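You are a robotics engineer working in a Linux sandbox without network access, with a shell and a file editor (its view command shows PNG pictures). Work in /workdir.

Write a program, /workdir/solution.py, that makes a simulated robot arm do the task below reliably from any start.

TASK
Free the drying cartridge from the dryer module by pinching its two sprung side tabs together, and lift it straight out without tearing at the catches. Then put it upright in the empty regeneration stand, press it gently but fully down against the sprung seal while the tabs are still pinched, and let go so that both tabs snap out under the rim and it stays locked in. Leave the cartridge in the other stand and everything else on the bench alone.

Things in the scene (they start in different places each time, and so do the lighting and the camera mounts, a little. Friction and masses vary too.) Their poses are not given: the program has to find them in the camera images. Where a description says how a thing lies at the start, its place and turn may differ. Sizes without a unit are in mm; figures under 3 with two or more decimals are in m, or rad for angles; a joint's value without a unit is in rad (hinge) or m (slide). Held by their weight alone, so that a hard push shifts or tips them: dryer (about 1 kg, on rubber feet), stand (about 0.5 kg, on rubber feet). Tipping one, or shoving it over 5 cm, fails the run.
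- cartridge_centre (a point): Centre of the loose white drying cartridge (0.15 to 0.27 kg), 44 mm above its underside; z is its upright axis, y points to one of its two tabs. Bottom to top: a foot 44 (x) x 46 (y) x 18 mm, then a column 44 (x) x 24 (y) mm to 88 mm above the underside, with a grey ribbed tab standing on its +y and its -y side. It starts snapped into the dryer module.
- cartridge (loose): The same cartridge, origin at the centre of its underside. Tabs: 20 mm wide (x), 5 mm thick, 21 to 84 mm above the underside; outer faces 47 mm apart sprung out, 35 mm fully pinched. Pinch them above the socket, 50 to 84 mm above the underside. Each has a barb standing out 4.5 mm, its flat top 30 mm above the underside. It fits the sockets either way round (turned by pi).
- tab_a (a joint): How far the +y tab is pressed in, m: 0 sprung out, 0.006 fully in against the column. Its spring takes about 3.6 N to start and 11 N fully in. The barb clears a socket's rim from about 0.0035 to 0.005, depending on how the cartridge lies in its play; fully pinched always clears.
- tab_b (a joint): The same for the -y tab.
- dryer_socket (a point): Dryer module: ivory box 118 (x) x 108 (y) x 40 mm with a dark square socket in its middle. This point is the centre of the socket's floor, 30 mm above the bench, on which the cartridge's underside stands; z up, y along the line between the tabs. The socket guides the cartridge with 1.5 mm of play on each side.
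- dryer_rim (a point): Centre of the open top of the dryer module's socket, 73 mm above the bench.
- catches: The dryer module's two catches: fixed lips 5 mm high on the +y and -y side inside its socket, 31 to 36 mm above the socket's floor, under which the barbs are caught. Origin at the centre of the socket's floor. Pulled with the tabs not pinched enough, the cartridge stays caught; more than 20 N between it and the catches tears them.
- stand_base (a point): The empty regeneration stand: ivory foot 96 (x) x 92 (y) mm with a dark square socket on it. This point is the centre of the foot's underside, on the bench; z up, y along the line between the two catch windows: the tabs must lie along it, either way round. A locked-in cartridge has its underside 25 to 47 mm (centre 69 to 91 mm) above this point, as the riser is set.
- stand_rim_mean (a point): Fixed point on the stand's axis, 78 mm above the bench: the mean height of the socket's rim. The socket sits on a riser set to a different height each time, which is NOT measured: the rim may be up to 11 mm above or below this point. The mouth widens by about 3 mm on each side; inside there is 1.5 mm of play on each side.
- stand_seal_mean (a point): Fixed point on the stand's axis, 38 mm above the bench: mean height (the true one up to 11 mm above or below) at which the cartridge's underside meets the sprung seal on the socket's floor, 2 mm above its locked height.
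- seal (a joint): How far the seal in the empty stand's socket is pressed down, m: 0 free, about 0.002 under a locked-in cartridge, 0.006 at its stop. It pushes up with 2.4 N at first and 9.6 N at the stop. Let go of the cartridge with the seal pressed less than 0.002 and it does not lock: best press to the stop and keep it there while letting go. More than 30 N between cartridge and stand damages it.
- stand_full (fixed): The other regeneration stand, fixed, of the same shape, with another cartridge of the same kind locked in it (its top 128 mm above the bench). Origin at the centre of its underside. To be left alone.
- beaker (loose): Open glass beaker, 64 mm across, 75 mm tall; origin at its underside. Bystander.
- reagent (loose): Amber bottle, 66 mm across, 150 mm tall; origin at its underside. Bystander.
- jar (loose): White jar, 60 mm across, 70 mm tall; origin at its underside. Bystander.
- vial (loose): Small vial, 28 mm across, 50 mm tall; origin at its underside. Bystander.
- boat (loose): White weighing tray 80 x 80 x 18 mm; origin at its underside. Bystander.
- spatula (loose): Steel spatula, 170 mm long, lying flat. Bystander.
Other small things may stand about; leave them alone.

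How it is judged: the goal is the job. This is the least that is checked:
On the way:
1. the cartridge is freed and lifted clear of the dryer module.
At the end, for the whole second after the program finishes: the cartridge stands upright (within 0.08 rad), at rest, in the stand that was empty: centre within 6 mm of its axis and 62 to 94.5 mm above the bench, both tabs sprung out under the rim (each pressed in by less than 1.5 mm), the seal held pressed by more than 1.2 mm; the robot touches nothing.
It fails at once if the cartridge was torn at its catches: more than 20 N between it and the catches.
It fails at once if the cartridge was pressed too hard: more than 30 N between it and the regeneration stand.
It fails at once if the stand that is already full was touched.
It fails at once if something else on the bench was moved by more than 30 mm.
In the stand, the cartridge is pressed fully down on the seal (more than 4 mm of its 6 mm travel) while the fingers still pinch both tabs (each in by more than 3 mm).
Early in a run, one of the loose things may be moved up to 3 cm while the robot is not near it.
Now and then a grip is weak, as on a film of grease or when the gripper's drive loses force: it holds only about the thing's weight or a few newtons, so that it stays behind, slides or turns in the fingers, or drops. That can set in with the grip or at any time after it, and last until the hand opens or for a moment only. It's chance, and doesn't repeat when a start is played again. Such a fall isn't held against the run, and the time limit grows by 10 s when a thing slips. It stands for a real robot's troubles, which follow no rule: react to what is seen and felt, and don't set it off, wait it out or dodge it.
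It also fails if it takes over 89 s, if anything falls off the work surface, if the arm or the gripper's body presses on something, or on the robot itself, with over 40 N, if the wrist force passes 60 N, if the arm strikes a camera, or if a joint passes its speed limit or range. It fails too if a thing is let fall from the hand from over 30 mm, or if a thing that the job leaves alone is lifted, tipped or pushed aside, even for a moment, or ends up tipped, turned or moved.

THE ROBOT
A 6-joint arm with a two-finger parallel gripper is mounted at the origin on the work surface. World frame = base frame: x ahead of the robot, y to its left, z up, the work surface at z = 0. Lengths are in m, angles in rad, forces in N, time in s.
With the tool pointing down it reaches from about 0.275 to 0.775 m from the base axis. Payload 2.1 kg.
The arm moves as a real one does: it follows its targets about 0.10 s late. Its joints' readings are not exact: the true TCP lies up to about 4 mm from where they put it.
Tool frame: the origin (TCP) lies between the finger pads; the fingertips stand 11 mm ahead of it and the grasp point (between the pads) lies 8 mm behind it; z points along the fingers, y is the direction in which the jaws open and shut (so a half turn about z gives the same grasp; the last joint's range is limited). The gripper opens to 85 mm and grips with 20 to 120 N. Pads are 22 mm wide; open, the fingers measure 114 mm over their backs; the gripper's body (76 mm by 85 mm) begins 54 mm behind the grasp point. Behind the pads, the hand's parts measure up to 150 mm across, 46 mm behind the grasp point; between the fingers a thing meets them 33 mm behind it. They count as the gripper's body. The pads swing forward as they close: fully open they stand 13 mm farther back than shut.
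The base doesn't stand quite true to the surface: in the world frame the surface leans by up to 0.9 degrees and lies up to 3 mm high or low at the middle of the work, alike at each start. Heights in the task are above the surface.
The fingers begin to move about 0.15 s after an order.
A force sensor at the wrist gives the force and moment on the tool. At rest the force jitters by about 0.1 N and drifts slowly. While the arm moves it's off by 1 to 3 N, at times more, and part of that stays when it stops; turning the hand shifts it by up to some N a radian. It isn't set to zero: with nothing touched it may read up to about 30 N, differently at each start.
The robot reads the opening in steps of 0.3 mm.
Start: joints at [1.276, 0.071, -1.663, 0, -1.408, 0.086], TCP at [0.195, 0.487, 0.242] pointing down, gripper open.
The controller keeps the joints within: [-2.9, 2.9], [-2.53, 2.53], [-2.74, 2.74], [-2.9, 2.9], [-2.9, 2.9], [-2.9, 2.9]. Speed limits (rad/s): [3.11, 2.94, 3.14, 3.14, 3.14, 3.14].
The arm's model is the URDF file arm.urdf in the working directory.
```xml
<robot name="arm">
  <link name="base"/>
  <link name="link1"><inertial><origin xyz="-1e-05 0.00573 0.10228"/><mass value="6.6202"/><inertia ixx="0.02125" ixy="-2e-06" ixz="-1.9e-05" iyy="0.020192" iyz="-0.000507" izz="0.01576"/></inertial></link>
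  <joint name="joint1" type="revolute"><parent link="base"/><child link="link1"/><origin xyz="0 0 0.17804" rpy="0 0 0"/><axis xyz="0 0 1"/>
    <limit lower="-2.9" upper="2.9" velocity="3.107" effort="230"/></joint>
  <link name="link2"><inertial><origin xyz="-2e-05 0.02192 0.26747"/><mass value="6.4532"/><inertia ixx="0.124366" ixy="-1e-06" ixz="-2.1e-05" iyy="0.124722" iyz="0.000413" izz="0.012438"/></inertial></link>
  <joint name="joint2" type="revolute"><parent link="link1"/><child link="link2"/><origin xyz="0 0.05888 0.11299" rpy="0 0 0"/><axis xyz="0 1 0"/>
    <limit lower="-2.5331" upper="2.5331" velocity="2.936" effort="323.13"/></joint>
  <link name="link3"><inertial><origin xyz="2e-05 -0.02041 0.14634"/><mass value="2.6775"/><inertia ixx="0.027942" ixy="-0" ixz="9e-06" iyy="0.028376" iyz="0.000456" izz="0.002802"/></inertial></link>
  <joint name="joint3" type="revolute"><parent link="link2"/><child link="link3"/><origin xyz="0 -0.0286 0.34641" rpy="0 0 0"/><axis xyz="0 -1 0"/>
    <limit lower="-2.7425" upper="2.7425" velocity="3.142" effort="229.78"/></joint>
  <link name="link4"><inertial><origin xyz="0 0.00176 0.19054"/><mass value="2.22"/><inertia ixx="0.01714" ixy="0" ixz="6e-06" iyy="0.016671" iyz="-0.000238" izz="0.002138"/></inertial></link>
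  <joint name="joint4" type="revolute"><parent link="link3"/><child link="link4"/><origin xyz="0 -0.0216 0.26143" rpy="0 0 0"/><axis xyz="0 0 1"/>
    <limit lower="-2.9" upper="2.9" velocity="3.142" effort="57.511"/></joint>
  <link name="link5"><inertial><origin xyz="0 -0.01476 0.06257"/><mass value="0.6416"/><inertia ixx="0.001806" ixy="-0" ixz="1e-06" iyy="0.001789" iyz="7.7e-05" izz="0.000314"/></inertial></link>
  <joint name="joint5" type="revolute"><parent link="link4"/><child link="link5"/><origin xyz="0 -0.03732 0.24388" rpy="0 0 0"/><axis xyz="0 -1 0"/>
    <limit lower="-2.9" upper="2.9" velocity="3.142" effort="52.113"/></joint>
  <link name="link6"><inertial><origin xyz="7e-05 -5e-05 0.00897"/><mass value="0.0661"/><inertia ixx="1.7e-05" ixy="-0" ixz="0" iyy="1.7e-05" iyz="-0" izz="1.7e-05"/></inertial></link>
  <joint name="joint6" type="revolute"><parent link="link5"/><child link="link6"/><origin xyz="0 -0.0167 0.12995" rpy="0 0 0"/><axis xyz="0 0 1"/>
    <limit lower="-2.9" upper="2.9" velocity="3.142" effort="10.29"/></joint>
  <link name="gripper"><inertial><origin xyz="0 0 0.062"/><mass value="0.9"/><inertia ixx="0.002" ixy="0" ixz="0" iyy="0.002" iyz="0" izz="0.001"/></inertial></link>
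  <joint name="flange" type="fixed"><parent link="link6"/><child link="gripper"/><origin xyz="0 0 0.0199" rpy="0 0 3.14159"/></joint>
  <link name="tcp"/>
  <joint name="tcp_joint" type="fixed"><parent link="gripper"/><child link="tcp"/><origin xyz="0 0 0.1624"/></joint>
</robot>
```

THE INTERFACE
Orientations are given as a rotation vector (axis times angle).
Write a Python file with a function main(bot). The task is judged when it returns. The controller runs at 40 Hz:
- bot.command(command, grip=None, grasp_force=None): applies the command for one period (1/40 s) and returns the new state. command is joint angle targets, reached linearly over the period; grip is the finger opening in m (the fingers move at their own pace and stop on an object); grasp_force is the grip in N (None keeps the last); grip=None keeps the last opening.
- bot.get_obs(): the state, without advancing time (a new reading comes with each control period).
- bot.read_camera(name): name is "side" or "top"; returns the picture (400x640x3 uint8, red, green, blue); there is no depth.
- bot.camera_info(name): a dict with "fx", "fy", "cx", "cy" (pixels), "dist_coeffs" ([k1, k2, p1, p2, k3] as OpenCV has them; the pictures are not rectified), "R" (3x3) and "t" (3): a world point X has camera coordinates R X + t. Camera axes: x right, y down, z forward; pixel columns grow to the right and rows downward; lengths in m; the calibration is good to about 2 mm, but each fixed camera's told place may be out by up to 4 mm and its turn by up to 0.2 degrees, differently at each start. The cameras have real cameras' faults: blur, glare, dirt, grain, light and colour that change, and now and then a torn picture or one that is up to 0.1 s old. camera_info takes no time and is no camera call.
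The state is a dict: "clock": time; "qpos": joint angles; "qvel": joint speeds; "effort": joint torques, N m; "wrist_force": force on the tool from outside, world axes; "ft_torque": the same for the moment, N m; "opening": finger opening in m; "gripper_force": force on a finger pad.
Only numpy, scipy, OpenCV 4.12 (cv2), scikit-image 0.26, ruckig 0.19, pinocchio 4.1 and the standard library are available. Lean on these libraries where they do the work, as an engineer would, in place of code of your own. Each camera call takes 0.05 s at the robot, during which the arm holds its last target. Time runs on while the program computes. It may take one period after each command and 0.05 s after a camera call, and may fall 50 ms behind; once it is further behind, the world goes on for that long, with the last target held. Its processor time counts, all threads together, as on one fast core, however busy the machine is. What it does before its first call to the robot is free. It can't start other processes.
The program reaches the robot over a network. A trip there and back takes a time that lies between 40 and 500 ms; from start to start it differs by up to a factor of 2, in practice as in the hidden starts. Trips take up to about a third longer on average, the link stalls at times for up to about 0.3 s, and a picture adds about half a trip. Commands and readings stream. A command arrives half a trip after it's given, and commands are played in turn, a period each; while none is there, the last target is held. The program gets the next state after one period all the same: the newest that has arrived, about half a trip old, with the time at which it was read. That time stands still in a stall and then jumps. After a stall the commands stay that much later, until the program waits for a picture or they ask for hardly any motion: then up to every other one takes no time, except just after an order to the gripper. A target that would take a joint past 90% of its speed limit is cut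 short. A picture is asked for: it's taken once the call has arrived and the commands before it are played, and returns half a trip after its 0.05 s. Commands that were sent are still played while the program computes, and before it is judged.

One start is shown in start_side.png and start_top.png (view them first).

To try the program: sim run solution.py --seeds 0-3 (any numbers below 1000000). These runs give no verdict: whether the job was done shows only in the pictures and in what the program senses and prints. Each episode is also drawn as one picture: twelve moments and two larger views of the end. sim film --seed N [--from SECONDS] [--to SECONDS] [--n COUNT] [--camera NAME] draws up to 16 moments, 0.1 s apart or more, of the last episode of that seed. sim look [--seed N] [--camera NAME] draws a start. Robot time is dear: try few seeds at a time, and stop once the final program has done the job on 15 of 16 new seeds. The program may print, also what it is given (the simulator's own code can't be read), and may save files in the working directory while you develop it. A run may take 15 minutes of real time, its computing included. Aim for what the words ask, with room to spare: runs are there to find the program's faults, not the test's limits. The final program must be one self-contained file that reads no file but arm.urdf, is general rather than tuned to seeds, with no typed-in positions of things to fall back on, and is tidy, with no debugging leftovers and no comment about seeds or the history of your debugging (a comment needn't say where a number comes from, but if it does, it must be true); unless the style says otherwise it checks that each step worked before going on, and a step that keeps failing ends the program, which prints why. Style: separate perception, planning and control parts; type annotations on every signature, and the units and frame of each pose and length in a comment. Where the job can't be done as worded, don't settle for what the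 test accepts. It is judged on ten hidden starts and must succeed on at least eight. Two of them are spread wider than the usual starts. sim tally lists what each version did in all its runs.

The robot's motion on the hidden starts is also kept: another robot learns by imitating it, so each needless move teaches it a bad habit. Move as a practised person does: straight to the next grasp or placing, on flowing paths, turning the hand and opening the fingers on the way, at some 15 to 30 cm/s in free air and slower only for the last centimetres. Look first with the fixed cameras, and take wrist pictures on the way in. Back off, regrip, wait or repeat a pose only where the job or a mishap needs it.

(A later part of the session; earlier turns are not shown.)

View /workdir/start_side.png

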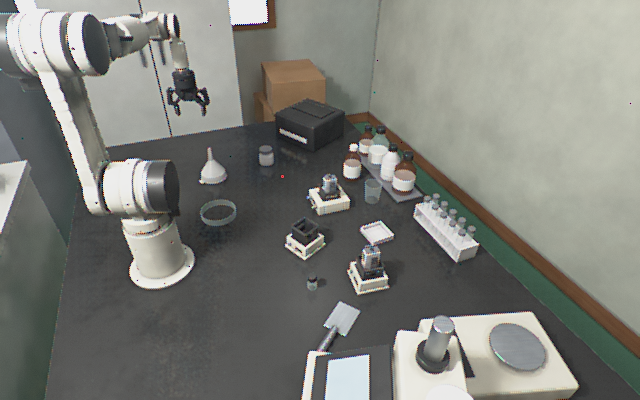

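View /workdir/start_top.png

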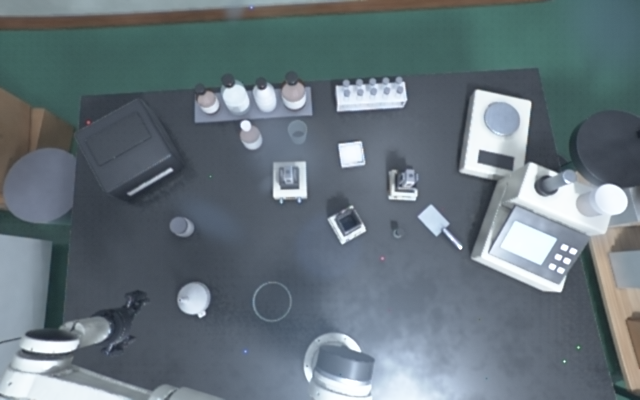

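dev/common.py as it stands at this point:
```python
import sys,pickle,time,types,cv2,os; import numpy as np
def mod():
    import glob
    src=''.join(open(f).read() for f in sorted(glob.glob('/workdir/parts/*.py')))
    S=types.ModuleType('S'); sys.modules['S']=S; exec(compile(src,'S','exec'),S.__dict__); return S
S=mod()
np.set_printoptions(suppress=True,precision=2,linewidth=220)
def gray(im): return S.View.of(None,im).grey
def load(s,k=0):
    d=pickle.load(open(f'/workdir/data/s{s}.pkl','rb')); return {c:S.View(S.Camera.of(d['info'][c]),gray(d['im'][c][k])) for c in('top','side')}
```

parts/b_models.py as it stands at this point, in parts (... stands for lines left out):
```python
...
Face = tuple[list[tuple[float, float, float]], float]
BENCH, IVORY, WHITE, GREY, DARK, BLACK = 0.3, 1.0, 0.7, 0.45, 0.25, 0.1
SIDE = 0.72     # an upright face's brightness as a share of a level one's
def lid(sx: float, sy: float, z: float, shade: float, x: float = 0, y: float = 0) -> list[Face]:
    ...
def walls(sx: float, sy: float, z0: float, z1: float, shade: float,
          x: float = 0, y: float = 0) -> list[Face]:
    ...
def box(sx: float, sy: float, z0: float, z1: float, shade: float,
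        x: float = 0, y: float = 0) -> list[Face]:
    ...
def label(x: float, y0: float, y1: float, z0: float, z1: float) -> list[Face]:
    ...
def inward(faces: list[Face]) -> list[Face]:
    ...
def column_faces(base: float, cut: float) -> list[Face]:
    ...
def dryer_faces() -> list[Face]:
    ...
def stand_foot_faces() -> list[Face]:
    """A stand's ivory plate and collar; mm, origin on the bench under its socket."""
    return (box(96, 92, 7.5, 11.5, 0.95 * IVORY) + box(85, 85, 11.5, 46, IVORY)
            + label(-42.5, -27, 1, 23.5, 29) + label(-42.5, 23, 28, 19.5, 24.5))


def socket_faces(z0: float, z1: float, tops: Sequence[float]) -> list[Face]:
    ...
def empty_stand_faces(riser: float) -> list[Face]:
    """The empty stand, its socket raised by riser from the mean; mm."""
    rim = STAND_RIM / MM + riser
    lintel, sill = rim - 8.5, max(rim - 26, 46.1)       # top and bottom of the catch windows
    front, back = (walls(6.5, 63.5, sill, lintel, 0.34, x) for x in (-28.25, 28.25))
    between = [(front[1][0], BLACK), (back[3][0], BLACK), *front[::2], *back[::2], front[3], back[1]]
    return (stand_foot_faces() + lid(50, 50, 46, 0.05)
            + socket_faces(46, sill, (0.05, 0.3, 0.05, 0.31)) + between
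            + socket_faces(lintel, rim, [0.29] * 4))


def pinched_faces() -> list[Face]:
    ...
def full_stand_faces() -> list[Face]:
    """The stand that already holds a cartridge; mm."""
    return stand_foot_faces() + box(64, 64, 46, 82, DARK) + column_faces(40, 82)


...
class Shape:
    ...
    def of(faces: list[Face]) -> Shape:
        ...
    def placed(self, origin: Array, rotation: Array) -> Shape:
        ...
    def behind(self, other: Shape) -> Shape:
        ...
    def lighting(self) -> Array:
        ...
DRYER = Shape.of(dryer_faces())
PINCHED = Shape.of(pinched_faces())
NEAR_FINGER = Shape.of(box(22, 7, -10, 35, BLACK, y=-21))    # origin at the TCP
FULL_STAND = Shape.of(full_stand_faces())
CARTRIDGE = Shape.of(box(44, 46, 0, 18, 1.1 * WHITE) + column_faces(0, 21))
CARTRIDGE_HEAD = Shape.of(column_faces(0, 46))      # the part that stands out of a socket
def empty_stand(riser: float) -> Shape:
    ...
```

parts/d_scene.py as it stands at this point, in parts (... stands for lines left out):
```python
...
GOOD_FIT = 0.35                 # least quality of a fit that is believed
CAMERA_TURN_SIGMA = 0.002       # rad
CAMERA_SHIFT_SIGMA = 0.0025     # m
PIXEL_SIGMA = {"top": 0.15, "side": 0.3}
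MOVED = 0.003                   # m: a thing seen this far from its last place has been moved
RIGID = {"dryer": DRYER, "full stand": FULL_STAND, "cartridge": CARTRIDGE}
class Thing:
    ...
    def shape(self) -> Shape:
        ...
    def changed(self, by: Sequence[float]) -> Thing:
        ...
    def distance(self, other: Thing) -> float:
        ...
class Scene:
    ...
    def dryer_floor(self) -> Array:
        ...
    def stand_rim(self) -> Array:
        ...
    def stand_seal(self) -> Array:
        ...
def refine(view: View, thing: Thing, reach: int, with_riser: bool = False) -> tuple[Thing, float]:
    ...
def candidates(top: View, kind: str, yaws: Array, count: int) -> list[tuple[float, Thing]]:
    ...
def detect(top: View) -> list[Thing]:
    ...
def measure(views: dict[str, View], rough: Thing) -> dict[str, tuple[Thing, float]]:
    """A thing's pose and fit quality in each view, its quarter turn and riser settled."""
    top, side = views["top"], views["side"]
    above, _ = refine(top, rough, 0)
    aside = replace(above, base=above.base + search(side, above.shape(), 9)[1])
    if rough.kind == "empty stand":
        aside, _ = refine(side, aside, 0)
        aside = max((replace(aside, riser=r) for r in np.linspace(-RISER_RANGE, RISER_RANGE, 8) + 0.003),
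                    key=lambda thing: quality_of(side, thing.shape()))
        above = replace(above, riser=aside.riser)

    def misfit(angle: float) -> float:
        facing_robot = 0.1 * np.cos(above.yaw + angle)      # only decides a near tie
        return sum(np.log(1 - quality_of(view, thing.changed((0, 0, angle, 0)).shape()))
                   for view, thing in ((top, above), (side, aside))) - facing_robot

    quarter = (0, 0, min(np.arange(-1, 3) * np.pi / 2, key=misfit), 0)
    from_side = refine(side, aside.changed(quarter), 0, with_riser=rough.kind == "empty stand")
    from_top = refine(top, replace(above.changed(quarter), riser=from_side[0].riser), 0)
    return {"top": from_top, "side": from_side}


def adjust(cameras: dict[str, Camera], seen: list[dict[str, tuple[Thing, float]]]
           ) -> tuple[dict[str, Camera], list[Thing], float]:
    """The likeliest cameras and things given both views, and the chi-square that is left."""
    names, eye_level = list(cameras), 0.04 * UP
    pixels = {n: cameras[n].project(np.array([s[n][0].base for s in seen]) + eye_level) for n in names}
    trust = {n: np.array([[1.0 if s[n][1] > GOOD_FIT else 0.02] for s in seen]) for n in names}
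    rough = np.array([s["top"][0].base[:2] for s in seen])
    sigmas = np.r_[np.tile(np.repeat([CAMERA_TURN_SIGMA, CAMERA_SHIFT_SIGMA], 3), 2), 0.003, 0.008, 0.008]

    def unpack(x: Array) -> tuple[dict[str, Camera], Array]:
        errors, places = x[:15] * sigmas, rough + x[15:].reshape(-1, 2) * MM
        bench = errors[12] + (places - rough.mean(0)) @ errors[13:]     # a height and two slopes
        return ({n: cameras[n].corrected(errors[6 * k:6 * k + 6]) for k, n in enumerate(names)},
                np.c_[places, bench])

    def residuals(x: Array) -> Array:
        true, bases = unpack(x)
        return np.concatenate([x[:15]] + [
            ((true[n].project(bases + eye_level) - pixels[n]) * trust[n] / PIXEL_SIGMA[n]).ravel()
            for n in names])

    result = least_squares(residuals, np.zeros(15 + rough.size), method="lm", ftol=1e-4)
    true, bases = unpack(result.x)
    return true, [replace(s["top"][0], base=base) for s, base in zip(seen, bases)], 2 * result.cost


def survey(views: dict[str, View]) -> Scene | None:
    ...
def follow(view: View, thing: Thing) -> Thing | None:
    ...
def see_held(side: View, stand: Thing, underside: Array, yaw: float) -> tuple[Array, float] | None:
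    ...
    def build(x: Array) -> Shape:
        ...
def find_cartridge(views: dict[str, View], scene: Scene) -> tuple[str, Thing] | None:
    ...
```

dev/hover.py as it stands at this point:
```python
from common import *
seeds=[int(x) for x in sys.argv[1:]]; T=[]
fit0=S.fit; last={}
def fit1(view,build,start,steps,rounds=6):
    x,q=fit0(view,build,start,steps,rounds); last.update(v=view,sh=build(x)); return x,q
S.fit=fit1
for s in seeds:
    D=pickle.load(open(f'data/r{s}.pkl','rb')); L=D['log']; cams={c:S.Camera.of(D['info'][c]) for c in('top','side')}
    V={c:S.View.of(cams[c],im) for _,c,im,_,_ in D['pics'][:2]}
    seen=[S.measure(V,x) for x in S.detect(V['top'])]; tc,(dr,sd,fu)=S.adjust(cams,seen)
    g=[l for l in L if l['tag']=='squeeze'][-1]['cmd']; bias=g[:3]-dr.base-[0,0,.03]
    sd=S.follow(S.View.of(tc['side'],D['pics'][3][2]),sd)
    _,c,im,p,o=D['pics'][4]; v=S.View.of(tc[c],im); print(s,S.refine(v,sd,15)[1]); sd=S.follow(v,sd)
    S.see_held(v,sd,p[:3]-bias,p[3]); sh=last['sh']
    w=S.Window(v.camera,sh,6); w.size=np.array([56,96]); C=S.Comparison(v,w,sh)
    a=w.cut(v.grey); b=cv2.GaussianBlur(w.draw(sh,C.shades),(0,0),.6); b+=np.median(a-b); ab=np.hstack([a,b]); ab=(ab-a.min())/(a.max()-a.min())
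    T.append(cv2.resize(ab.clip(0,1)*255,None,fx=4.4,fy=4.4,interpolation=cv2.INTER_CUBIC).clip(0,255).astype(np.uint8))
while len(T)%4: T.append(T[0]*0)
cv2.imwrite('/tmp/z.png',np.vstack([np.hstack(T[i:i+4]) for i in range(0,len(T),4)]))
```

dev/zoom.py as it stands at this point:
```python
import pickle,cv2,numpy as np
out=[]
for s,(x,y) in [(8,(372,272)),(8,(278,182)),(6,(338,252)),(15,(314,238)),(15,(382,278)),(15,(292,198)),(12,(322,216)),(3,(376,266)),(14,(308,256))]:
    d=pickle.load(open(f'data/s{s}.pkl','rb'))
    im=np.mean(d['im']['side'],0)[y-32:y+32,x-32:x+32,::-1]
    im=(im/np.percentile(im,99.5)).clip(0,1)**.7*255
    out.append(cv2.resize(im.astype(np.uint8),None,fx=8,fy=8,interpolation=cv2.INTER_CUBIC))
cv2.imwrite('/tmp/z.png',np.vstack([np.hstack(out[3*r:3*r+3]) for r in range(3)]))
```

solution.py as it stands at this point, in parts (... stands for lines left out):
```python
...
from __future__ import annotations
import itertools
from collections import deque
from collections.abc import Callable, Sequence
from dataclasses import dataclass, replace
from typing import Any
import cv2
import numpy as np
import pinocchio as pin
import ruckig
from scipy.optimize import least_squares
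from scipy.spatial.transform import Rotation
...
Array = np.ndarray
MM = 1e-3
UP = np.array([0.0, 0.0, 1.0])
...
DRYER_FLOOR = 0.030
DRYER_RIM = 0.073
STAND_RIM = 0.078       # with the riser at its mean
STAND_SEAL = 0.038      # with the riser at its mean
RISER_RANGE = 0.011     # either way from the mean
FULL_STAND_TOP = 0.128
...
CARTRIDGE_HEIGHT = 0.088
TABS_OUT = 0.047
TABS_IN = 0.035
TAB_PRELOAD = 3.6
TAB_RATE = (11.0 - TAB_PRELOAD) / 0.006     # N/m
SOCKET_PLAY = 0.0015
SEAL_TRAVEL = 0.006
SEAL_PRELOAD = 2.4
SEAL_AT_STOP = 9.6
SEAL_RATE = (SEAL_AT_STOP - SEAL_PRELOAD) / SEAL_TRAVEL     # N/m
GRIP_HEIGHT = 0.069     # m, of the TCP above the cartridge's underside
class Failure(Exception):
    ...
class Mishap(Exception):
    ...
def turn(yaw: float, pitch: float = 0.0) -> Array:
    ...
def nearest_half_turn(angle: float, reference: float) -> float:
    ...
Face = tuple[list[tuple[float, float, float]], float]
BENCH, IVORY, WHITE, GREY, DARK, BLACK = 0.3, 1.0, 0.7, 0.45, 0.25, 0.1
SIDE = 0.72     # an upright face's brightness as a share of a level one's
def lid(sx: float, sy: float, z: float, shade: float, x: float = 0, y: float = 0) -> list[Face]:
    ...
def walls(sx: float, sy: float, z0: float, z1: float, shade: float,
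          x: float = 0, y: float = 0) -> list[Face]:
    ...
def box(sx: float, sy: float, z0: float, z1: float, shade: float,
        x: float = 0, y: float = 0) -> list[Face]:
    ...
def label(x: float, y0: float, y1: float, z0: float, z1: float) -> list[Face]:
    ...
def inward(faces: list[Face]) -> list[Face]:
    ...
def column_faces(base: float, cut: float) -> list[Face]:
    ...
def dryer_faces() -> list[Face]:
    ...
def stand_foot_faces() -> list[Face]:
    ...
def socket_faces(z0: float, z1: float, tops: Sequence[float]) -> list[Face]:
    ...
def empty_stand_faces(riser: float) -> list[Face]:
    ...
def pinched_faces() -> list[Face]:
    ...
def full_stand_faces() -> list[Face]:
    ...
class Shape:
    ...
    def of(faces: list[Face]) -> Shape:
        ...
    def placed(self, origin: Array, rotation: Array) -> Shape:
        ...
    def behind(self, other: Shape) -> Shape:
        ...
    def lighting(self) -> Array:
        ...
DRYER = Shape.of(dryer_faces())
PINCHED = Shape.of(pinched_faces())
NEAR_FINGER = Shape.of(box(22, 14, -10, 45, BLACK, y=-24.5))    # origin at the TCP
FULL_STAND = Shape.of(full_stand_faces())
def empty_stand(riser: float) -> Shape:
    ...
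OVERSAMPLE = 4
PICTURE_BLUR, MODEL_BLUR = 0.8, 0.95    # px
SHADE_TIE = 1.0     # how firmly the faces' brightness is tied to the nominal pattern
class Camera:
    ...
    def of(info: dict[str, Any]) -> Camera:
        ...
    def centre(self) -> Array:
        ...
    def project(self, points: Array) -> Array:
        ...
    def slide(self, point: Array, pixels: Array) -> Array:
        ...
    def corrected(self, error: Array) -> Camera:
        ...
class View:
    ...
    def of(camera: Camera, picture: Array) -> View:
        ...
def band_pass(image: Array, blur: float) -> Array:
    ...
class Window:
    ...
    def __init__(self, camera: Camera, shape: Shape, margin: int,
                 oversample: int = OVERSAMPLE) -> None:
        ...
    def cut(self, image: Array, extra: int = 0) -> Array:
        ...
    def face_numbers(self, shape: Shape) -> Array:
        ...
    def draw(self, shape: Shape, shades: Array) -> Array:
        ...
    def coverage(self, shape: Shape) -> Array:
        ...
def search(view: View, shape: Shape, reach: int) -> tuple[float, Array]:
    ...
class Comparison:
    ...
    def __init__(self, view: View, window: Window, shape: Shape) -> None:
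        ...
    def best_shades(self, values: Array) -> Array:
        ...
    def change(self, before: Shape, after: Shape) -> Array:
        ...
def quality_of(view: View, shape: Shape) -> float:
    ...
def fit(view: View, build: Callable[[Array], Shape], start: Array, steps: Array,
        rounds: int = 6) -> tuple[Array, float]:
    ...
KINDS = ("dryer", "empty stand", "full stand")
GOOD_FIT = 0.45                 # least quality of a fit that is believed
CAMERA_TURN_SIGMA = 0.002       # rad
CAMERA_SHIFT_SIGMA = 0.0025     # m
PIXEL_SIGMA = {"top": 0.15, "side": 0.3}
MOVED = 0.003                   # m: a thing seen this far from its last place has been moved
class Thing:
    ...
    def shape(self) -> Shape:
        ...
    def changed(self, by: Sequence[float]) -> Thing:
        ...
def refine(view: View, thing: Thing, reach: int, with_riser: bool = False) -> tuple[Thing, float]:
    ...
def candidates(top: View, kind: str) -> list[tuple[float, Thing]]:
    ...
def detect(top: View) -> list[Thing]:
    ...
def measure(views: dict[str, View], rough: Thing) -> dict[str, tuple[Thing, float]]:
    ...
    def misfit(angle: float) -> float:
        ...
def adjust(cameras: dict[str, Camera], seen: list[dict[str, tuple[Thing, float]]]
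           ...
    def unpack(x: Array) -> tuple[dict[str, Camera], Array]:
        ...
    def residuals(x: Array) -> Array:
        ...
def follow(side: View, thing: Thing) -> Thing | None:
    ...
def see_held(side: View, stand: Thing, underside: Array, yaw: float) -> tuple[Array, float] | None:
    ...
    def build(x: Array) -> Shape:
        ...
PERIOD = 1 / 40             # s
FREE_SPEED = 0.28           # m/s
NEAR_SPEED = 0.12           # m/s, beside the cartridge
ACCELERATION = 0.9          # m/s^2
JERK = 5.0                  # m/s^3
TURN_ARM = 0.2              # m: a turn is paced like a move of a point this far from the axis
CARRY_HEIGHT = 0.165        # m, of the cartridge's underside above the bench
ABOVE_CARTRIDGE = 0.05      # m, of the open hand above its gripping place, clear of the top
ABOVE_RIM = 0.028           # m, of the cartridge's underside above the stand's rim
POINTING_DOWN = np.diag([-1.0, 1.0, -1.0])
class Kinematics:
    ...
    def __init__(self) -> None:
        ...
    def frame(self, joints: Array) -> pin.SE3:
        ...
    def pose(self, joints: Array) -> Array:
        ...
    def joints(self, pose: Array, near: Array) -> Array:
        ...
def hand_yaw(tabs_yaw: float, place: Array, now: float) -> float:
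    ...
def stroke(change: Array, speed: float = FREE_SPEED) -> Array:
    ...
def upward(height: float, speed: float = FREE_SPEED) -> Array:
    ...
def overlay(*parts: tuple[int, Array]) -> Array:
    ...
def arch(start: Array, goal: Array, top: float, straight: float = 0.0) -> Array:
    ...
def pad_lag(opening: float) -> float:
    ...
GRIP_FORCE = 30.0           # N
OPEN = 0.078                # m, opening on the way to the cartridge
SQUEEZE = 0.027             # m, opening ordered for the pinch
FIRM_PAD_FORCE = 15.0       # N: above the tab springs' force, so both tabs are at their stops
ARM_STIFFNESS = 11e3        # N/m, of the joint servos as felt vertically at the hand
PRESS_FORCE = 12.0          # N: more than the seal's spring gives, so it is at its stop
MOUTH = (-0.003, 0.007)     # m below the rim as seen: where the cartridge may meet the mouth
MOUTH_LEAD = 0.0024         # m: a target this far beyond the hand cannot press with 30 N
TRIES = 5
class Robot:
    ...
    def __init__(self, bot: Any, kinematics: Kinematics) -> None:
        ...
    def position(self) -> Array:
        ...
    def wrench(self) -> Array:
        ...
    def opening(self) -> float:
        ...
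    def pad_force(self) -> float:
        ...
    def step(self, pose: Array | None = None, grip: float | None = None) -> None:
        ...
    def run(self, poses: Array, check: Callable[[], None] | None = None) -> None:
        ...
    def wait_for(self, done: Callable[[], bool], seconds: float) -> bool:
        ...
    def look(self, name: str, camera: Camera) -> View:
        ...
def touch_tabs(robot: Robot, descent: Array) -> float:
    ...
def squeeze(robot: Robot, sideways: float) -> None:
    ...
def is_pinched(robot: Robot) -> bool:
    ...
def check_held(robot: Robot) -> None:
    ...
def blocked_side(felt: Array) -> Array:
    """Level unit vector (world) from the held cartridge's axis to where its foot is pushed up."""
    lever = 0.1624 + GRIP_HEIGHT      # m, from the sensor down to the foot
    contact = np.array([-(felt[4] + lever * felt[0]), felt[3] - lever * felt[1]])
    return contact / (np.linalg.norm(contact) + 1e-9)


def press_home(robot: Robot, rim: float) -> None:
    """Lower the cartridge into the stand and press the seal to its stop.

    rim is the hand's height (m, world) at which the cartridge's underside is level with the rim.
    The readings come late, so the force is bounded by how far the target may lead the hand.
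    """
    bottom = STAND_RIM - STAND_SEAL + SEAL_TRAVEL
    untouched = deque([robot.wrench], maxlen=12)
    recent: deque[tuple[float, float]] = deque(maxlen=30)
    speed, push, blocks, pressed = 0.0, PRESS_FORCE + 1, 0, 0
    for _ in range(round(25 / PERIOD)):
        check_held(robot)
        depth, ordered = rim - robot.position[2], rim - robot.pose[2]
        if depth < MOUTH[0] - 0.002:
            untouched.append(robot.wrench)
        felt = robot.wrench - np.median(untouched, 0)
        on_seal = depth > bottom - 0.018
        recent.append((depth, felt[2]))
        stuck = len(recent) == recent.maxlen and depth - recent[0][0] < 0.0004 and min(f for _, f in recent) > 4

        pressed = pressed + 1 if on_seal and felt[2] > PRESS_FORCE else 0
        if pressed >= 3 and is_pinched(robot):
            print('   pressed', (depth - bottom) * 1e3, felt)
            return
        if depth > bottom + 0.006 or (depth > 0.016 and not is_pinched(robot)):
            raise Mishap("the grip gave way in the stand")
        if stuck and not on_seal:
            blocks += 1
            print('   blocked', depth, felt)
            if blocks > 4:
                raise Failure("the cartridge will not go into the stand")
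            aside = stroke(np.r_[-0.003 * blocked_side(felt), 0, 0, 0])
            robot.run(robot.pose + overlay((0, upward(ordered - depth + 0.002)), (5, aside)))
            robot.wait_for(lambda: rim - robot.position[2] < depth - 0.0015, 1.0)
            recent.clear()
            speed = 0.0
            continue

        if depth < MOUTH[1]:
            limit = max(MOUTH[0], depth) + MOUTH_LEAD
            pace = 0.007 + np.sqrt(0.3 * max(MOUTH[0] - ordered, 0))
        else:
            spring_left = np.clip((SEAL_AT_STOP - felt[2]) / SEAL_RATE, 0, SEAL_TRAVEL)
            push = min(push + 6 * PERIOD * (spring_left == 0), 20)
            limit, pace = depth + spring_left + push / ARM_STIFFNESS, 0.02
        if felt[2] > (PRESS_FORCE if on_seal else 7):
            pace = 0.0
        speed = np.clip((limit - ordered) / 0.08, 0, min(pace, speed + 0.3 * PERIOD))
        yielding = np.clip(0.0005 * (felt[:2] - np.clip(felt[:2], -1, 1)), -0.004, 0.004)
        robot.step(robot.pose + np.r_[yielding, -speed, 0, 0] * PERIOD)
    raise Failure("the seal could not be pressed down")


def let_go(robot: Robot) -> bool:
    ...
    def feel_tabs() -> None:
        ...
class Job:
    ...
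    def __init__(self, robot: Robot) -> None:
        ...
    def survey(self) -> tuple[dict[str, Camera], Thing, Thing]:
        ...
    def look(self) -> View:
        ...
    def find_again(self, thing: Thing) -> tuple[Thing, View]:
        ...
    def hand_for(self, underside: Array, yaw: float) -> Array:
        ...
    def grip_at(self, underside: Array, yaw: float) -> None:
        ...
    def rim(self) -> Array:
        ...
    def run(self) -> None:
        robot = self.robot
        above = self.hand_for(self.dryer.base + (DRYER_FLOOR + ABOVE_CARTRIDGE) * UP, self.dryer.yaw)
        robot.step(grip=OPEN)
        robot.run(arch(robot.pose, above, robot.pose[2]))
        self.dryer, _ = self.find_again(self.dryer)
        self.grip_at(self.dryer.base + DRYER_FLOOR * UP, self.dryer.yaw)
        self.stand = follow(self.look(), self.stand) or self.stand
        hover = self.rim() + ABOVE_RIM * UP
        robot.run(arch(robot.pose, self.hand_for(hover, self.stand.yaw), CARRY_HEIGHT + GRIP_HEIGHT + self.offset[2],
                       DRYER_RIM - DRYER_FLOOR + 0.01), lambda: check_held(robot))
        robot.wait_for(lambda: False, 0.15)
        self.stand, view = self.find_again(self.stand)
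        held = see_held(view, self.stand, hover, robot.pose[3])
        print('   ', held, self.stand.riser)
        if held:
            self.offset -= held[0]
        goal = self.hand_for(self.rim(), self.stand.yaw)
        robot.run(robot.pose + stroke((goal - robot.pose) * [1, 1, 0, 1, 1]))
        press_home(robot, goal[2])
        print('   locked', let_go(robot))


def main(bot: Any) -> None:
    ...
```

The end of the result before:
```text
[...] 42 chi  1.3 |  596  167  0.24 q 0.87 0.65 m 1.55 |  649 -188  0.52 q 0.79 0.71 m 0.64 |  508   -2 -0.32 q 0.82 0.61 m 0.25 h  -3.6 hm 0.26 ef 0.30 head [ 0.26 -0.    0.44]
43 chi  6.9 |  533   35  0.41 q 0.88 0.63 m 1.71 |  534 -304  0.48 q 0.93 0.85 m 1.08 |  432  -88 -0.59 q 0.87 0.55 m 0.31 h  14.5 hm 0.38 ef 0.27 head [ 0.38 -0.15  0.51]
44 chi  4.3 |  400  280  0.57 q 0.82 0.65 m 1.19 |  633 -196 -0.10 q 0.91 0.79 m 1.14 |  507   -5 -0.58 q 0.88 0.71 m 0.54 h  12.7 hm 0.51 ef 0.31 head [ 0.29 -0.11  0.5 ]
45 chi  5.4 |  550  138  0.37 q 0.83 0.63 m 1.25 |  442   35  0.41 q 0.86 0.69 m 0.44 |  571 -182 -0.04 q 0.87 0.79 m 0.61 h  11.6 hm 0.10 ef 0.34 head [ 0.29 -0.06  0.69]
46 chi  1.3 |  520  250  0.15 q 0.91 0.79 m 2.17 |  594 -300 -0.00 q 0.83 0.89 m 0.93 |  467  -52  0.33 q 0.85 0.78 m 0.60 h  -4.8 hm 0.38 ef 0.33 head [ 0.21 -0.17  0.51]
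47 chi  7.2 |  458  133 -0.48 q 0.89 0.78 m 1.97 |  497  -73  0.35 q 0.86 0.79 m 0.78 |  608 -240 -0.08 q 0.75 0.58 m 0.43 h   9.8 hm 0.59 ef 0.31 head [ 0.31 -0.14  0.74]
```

```bash
cd /workdir; python3 - <<'E'
def sub(f,a,b,n=1):
    s=open(f).read(); assert a in s,(f,a); open(f,'w').write(s.replace(a,b,n))
B='parts/b_models.py'
sub(B,"box(96, 92, 7.5, 11.5, 0.95 * IVORY) + box(85, 85, 11.5, 46, IVORY)","box(96, 92, 3.5, 7.5, 0.95 * IVORY) + box(85, 85, 7.5, 42, IVORY)")
sub(B,"1, 23.5, 29) + label(-42.5, 23, 28, 19.5, 24.5)","1, 19.5, 25) + label(-42.5, 23, 28, 15.5, 20.5)")
sub(B,"46.1","42.1"); sub(B,"lid(50, 50, 46,","lid(50, 50, 42,"); sub(B,"socket_faces(46,","socket_faces(42,"); sub(B,"box(64, 64, 46, 82","box(63, 63.5, 42, 82")
sub('parts/d_scene.py',"RISER_RANGE, 8) + 0.003","RISER_RANGE, 9)")
sub('parts/d_scene.py',"0.003, 0.008, 0.008]","0.003, 0.01, 0.01]")
E
cat > dev/tz.py <<'E'
from common import *
E=[]
for s in map(int,sys.argv[1:]):
    D=pickle.load(open(f'data/r{s}.pkl','rb')); L=D['log']; cams={c:S.Camera.of(D['info'][c]) for c in('top','side')}
    sc=S.survey({c:S.View.of(cams[c],im) for _,c,im,_,_ in D['pics'][:2]})
    g=[l for l in L if l['tag']=='squeeze'][-1]['cmd'][2]; z=[l for l in L if l['tag']=='press_home'][-1]['tcp'][2]
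    e=(sc.stand_seal()[2]-.006-sc.dryer_floor()[2])-(z-g); E.append(e*1e3); print(s,'deeper than expected %.1f'%(e*1e3),'riser %.1f'%(sc.stand.riser*1e3),sc.dryer.base*1e3,sc.stand.base*1e3,sc.full_stand.base*1e3)
print(np.mean(E),np.std(E))
E
cat > dev/doubt.py <<'E'
from common import *
T=[]; hs=np.arange(-13,14,2); print('  ',' '.join('%4d'%h for h in hs))
for s in map(int,sys.argv[1:]):
    V=load(s); seen=S.measure(V,S.detect(V['top'])[1]); row=[]
    for c in V:
        t=seen[c][0]; v=V[c]
        m=np.array([np.log(1-S.quality_of(v,S.replace(t,riser=h*1e-3).shape())) for h in hs]); print(s,' '.join('%4d'%(100*x) for x in m-m.min()),c,round(t.riser*1e3,1))
        sh=t.shape(); w=S.Window(v.camera,sh,10); w.size=np.array([60,66]); C=S.Comparison(v,w,sh)
        a=w.cut(v.grey); b=cv2.GaussianBlur(w.draw(sh,C.shades),(0,0),.6); b+=np.median(a-b); ab=np.hstack([a,b]); ab=(ab-a.min())/(a.max()-a.min())
        row.append(cv2.resize(ab.clip(0,1)*255,None,fx=4,fy=4,interpolation=cv2.INTER_CUBIC).clip(0,255).astype(np.uint8))
    T.append(np.hstack(row))
cv2.imwrite('/tmp/z.png',np.vstack([np.hstack(T[i:i+2]) for i in range(0,len(T),2)]))
E
export OMP_NUM_THREADS=1 OPENBLAS_NUM_THREADS=1; python3 dev/tz.py $(seq 0 12); python3 dev/doubt.py 20 39 45 23 27 25 10 29
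```

View /tmp/z.png

```text
0 deeper than expected -3.0 riser 0.8 [486.81 264.97  -1.09] [ 600.36 -225.5    -1.27] [471.93  37.84  -1.12]
1 deeper than expected -2.5 riser -1.8 [441.57 357.35  -2.55] [484.69 -33.92  -2.92] [ 581.25 -191.74   -3.22]
2 deeper than expected 1.1 riser 5.4 [532.19 138.61  -1.44] [ 521.79 -356.04    1.51] [ 402.48 -147.43   -0.34]
3 deeper than expected 0.9 riser 4.4 [544.21 146.86  -2.26] [ 560.76 -273.37    0.11] [468.85 -98.79  -1.06]
4 deeper than expected -1.0 riser 9.5 [499.55 125.77  -0.64] [ 468.31 -100.31   -0.19] [ 551.24 -293.92   -0.08]
5 deeper than expected -3.0 riser 0.8 [481.25 322.82   0.04] [ 586.47 -308.75   -0.5 ] [453.78 -92.34  -0.86]
6 deeper than expected -1.3 riser -6.6 [579.62 275.68  -0.89] [ 496.96 -180.57    1.05] [427.02 -26.02   0.28]
7 deeper than expected -2.0 riser 6.9 [539.93 320.45   0.05] [505.53 -65.45  -0.05] [ 582.61 -273.29   -0.27]
8 deeper than expected 1.4 riser 3.1 [456.05 275.9   -3.1 ] [ 557.67 -290.51   -0.04] [443.45 -67.22  -1.47]
9 deeper than expected -2.1 riser 4.7 [634.7  239.19  -0.86] [ 601.89 -179.02   -0.28] [493.62   5.57  -0.74]
10 deeper than expected -0.4 riser 6.7 [525.9  146.29   0.89] [444.06  -0.85   0.83] [ 561.95 -225.49    0.33]
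11 deeper than expected -1.0 riser 0.4 [565.74 250.63  -0.24] [494.5  -11.99   0.49] [ 587.48 -240.05    0.64]
12 deeper than expected -1.1 riser 9.8 [545.28 371.99  -1.14] [525.89  11.78  -0.14] [ 587.43 -232.67    0.44]
-1.086783388239685 1.4151698967363497
    -13  -11   -9   -7   -5   -3   -1    1    3    5    7    9   11   13
20   16    8    2    0    0    2    7   12   18   21   27   32   39   47 top -0.2
20    0    4   16   28   19    8    0    2   11   19   22   21   18   15 side -0.2
39   25   22   20   20   19   18   16   14   11    7    4    2    0    0 top 12.4
39   19   21   22   20   19   19   21   21   20   17   13    6    1    0 side 12.4
45   41   38   35   29   27   22   19   15   13    8    6    3    1    0 top 8.0
45   16   20   19   15   11   11   10   10    6    2    0    4   13   25 side 8.0
23   30   24   19   15   10    6    4    3    1    0    0    1    1    4 top 3.8
23   72   79   69   53   43   34   24   10    0    1   16   36   51   57 side 3.8
27    6    3    3    0    1    1    1    6    9   15   20   24   31   34 top -4.7
27   24   19    8    0    0   12   32   48   53   43   38   41   52   62 side -4.7
25    7    5    5    6    6    5    3    2    0    0    0    1    2    5 top 8.8
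25   54   53   53   53   53   52   48   39   29   16    5    0    7   21 side 8.8
10   50   46   41   38   33   28   24   19   16   12    8    5    1    0 top 6.7
10   75   83   73   48   31   27   23   19   11    3    0    7   19   38 side 6.7
29    7    2    1    0    1    1    3    5    7   11   14   21   26   32 top -1.6
29   33   28   25   23   13    2    0   11   32   53   68   76   75   69 side -1.6
```

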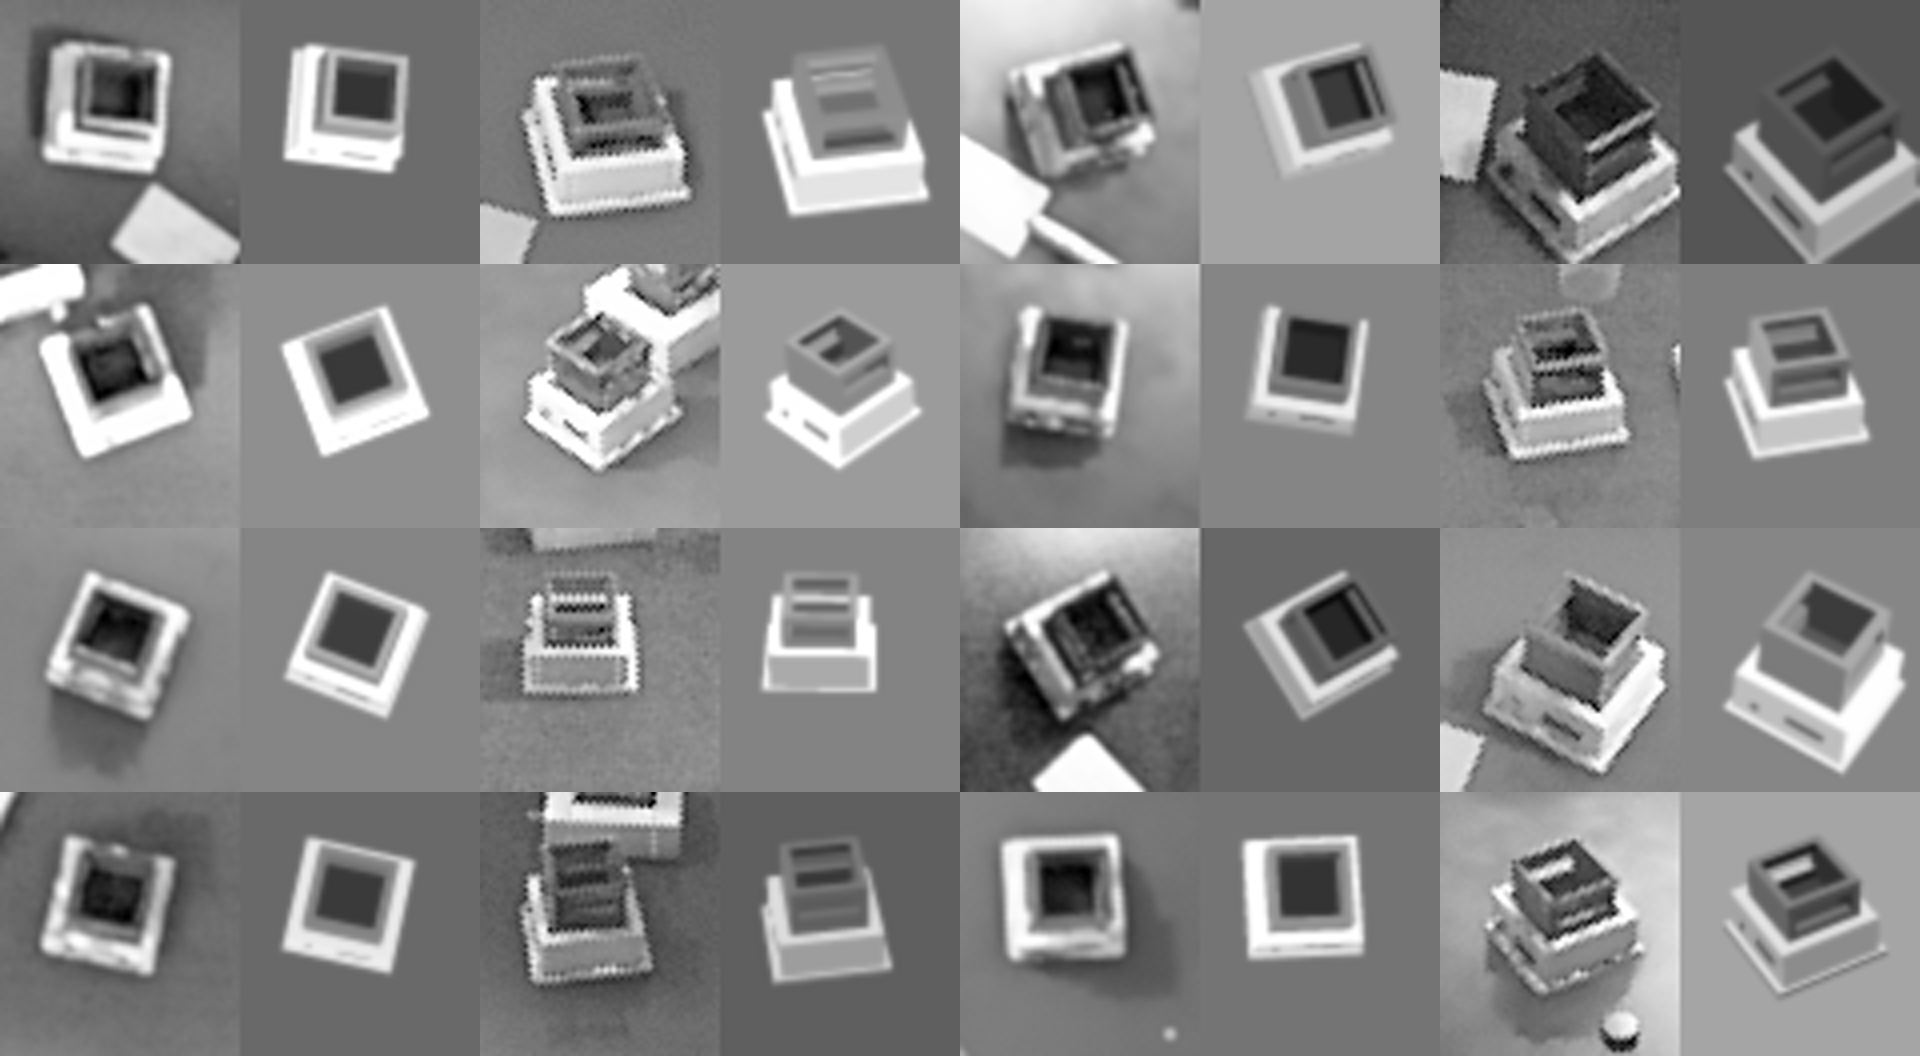

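```bash
cd /workdir; cat > /tmp/n.py <<'E'
import sys; sys.path.insert(0,'dev')
from common import *
from multiprocessing import Pool
def job(s):
    V=load(s); m=S.measure(V,S.detect(V['top'])[1]); return {c:(m[c][0].base,m[c][0].yaw,m[c][0].riser) for c in m}
with Pool(4) as P: R=P.map(job,range(48))
pickle.dump(R,open('/tmp/st.pkl','wb')); print([round(r['side'][2]*1e3,1) for r in R])
T=[]
for s,h in((20,-11),(33,None),(22,None),(46,None),(13,None),(39,None)):
    v=load(s)['side']; t=S.Thing('empty stand',*R[s]['side'])
    if h: t=S.replace(t,riser=h*1e-3)
    sh=t.shape(); w=S.Window(v.camera,sh,7); w.size=np.array([58,58]); C=S.Comparison(v,w,sh)
    a=cv2.GaussianBlur(w.cut(v.grey),(0,0),.6); b=cv2.GaussianBlur(w.draw(sh,C.shades),(0,0),.7); b+=np.median(a-b); ab=np.hstack([a,b]); ab=(ab-a.min())/(a.max()-a.min())
    T.append(cv2.resize(ab.clip(0,1)*255,None,fx=8,fy=8,interpolation=cv2.INTER_CUBIC).clip(0,255).astype(np.uint8))
cv2.imwrite('/tmp/z.png',np.vstack([np.hstack(T[i:i+2]) for i in range(0,len(T),2)]))
E
export OMP_NUM_THREADS=1 OPENBLAS_NUM_THREADS=1; python3 /tmp/n.py | sed 's/np.float64//g'
```

View /tmp/z.png

```text
[(0.8), (-1.8), (5.4), (4.4), (9.5), (0.8), (-6.6), (6.9), (3.1), (4.7), (6.7), (0.4), (9.8), (-8.4), (3.6), (-5.6), (-6.0), (3.0), (5.3), (-0.5), (-0.2), (-5.3), (-8.6), (3.8), (-3.9), (8.8), (6.8), (-4.7), (1.1), (-1.6), (5.5), (-4.2), (-7.1), (-10.9), (-6.0), (2.1), (-0.5), (5.6), (-2.3), (12.4), (7.6), (-7.7), (-7.2), (11.0), (9.3), (8.0), (-8.5), (5.9)]
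```

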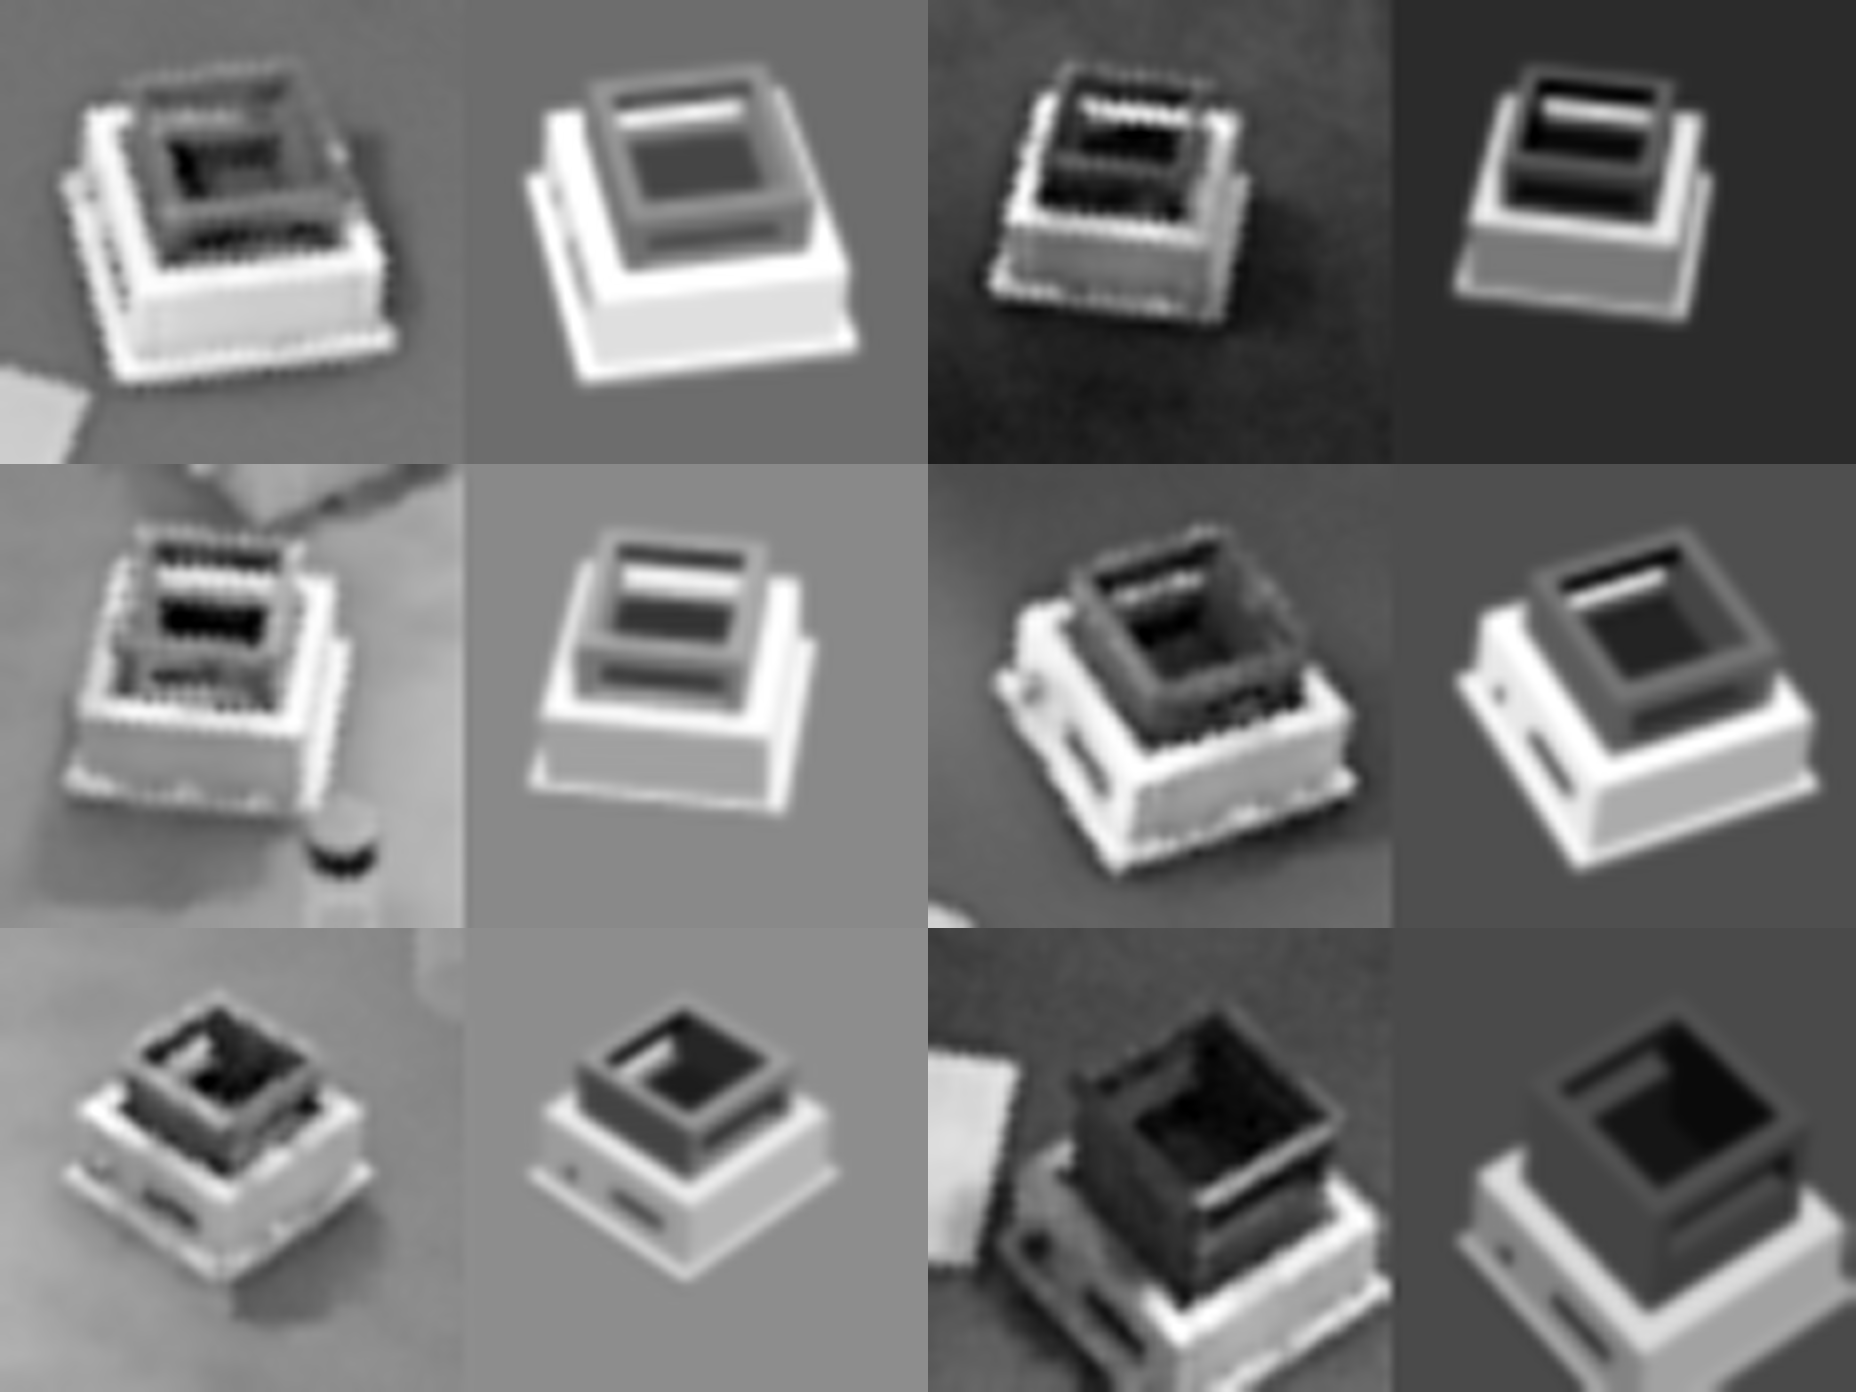

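```bash
cd /workdir; cat > /tmp/n.py <<'E'
import sys; sys.path.insert(0,'dev')
from common import *
from multiprocessing import Pool
from S import lid,walls,inward,stand_foot_faces
R=pickle.load(open('/tmp/st.pkl','rb')); ref=np.array([r['side'][2]*1e3 for r in R]); ref[20]=-9.5
VV=[load(s) for s in range(48)]; hs=np.linspace(-12,12,11)
def faces(r,g):
    rim=78+r; lintel,sill=rim-g['lin'],max(rim-g['sill'],42.1); w=g['wall']; b=g['blk']
    def sock(z0,z1,tops):
        o,i=lid(63,63.5,z1,0)[0][0],lid(50,50,z1,0)[0][0]
        return inward(walls(50,50,z0,z1,b))+walls(63,63.5,z0,z1,w)+[([o[k-1],o[k],i[k],i[k-1]],tops[k]) for k in range(4)]
    f,k=(walls(6.5,63.5,sill,lintel,w,x) for x in(-28.25,28.25))
    strip=lid(50,11,42,g['strip'],y=37) if g['strip'] else []
    return stand_foot_faces()+strip+lid(50,50,42,.05)+sock(42,sill,(.05,g['s1'],.05,g['s2']))+[(f[1][0],b),(k[3][0],b),*f[::2],*k[::2],f[3],k[1]]+sock(lintel,rim,[g['rim']]*4)
def job(a):
    s,g=a; S.SHADE_TIE=g['tie']; out=[]
    for c in('side','top'):
        b,y,_=R[s][c]; out.append([np.log(1-S.quality_of(VV[s][c],S.Shape.of(faces(h,g)).placed(b,S.turn(y)))) for h in hs])
    return out
def ev(P,g):
    M=np.array(P.map(job,[(s,g) for s in range(48)])); res=[]
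    for wt in(0,.5,1):
        m=M[:,0]+wt*M[:,1]; d=abs(hs-ref[:,None]); mg=np.where(d>5.5,m,9).min(1)-np.where(d<2.5,m,9).min(1); res.append(f'w{wt}: '+' '.join('%d:%.2f'%(i,mg[i]) for i in np.argsort(mg)[:3])+' med %.2f'%np.median(mg))
    return ' | '.join(res)+' q %.3f'%M[:,0].min(1).mean()
g=dict(lin=8.5,sill=26,wall=.34,blk=.1,strip=0,s1=.3,s2=.31,rim=.29,tie=1)
with Pool(4) as P:
    print('base',ev(P,g)); g['strip']=.8
    for ch in({},{'strip':.6},{'tie':2},{'tie':.5},{'lin':10.5},{'sill':24},{'wall':.22},{'blk':.05},{'rim':.36},{'s1':.2},{'s2':.4}): print(ch,ev(P,{**g,**ch}))
E
export OMP_NUM_THREADS=1 OPENBLAS_NUM_THREADS=1; python3 /tmp/n.py
```

```text
base w0: 20:-0.13 45:0.09 39:0.17 med 0.45 | w0.5: 20:-0.10 45:0.12 39:0.21 med 0.45 | w1: 20:-0.09 45:0.15 28:0.21 med 0.47 q -1.885
{} w0: 45:0.09 9:0.17 39:0.17 med 0.42 | w0.5: 45:0.12 29:0.20 39:0.21 med 0.45 | w1: 45:0.15 46:0.18 29:0.19 med 0.46 q -1.897
{'strip': 0.6} w0: 45:0.07 9:0.15 39:0.16 med 0.41 | w0.5: 45:0.12 39:0.21 29:0.21 med 0.44 | w1: 45:0.15 46:0.16 29:0.20 med 0.44 q -1.890
{'tie': 2} w0: 45:0.09 39:0.17 29:0.20 med 0.43 | w0.5: 45:0.12 29:0.19 39:0.21 med 0.44 | w1: 45:0.14 29:0.19 46:0.20 med 0.44 q -1.857
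{'tie': 0.5} w0: 45:0.06 9:0.12 39:0.16 med 0.40 | w0.5: 45:0.12 29:0.20 39:0.21 med 0.45 | w1: 45:0.15 46:0.17 29:0.19 med 0.46 q -1.923
{'lin': 10.5} w0: 45:0.09 39:0.15 9:0.17 med 0.42 | w0.5: 45:0.15 20:0.20 39:0.21 med 0.45 | w1: 46:0.15 45:0.18 29:0.21 med 0.48 q -1.890
{'sill': 24} w0: 45:0.07 9:0.14 39:0.15 med 0.39 | w0.5: 45:0.11 27:0.19 39:0.19 med 0.44 | w1: 45:0.14 46:0.19 28:0.20 med 0.44 q -1.877
{'wall': 0.22} w0: 45:0.09 9:0.17 39:0.17 med 0.42 | w0.5: 45:0.11 29:0.20 39:0.21 med 0.44 | w1: 45:0.14 46:0.18 29:0.19 med 0.46 q -1.894
{'blk': 0.05} w0: 45:0.09 39:0.17 9:0.17 med 0.43 | w0.5: 45:0.12 29:0.20 39:0.21 med 0.45 | w1: 45:0.15 46:0.18 29:0.19 med 0.46 q -1.898
{'rim': 0.36} w0: 45:0.09 9:0.17 39:0.17 med 0.43 | w0.5: 45:0.12 29:0.20 39:0.21 med 0.45 | w1: 45:0.15 46:0.18 29:0.20 med 0.46 q -1.901
{'s1': 0.2} w0: 45:0.09 9:0.16 39:0.17 med 0.42 | w0.5: 45:0.12 29:0.20 20:0.20 med 0.44 | w1: 45:0.15 46:0.18 29:0.19 med 0.45 q -1.896
{'s2': 0.4} w0: 45:0.09 39:0.17 9:0.18 med 0.44 | w0.5: 45:0.12 39:0.21 29:0.21 med 0.45 | w1: 45:0.15 46:0.17 29:0.20 med 0.45 q -1.900
```

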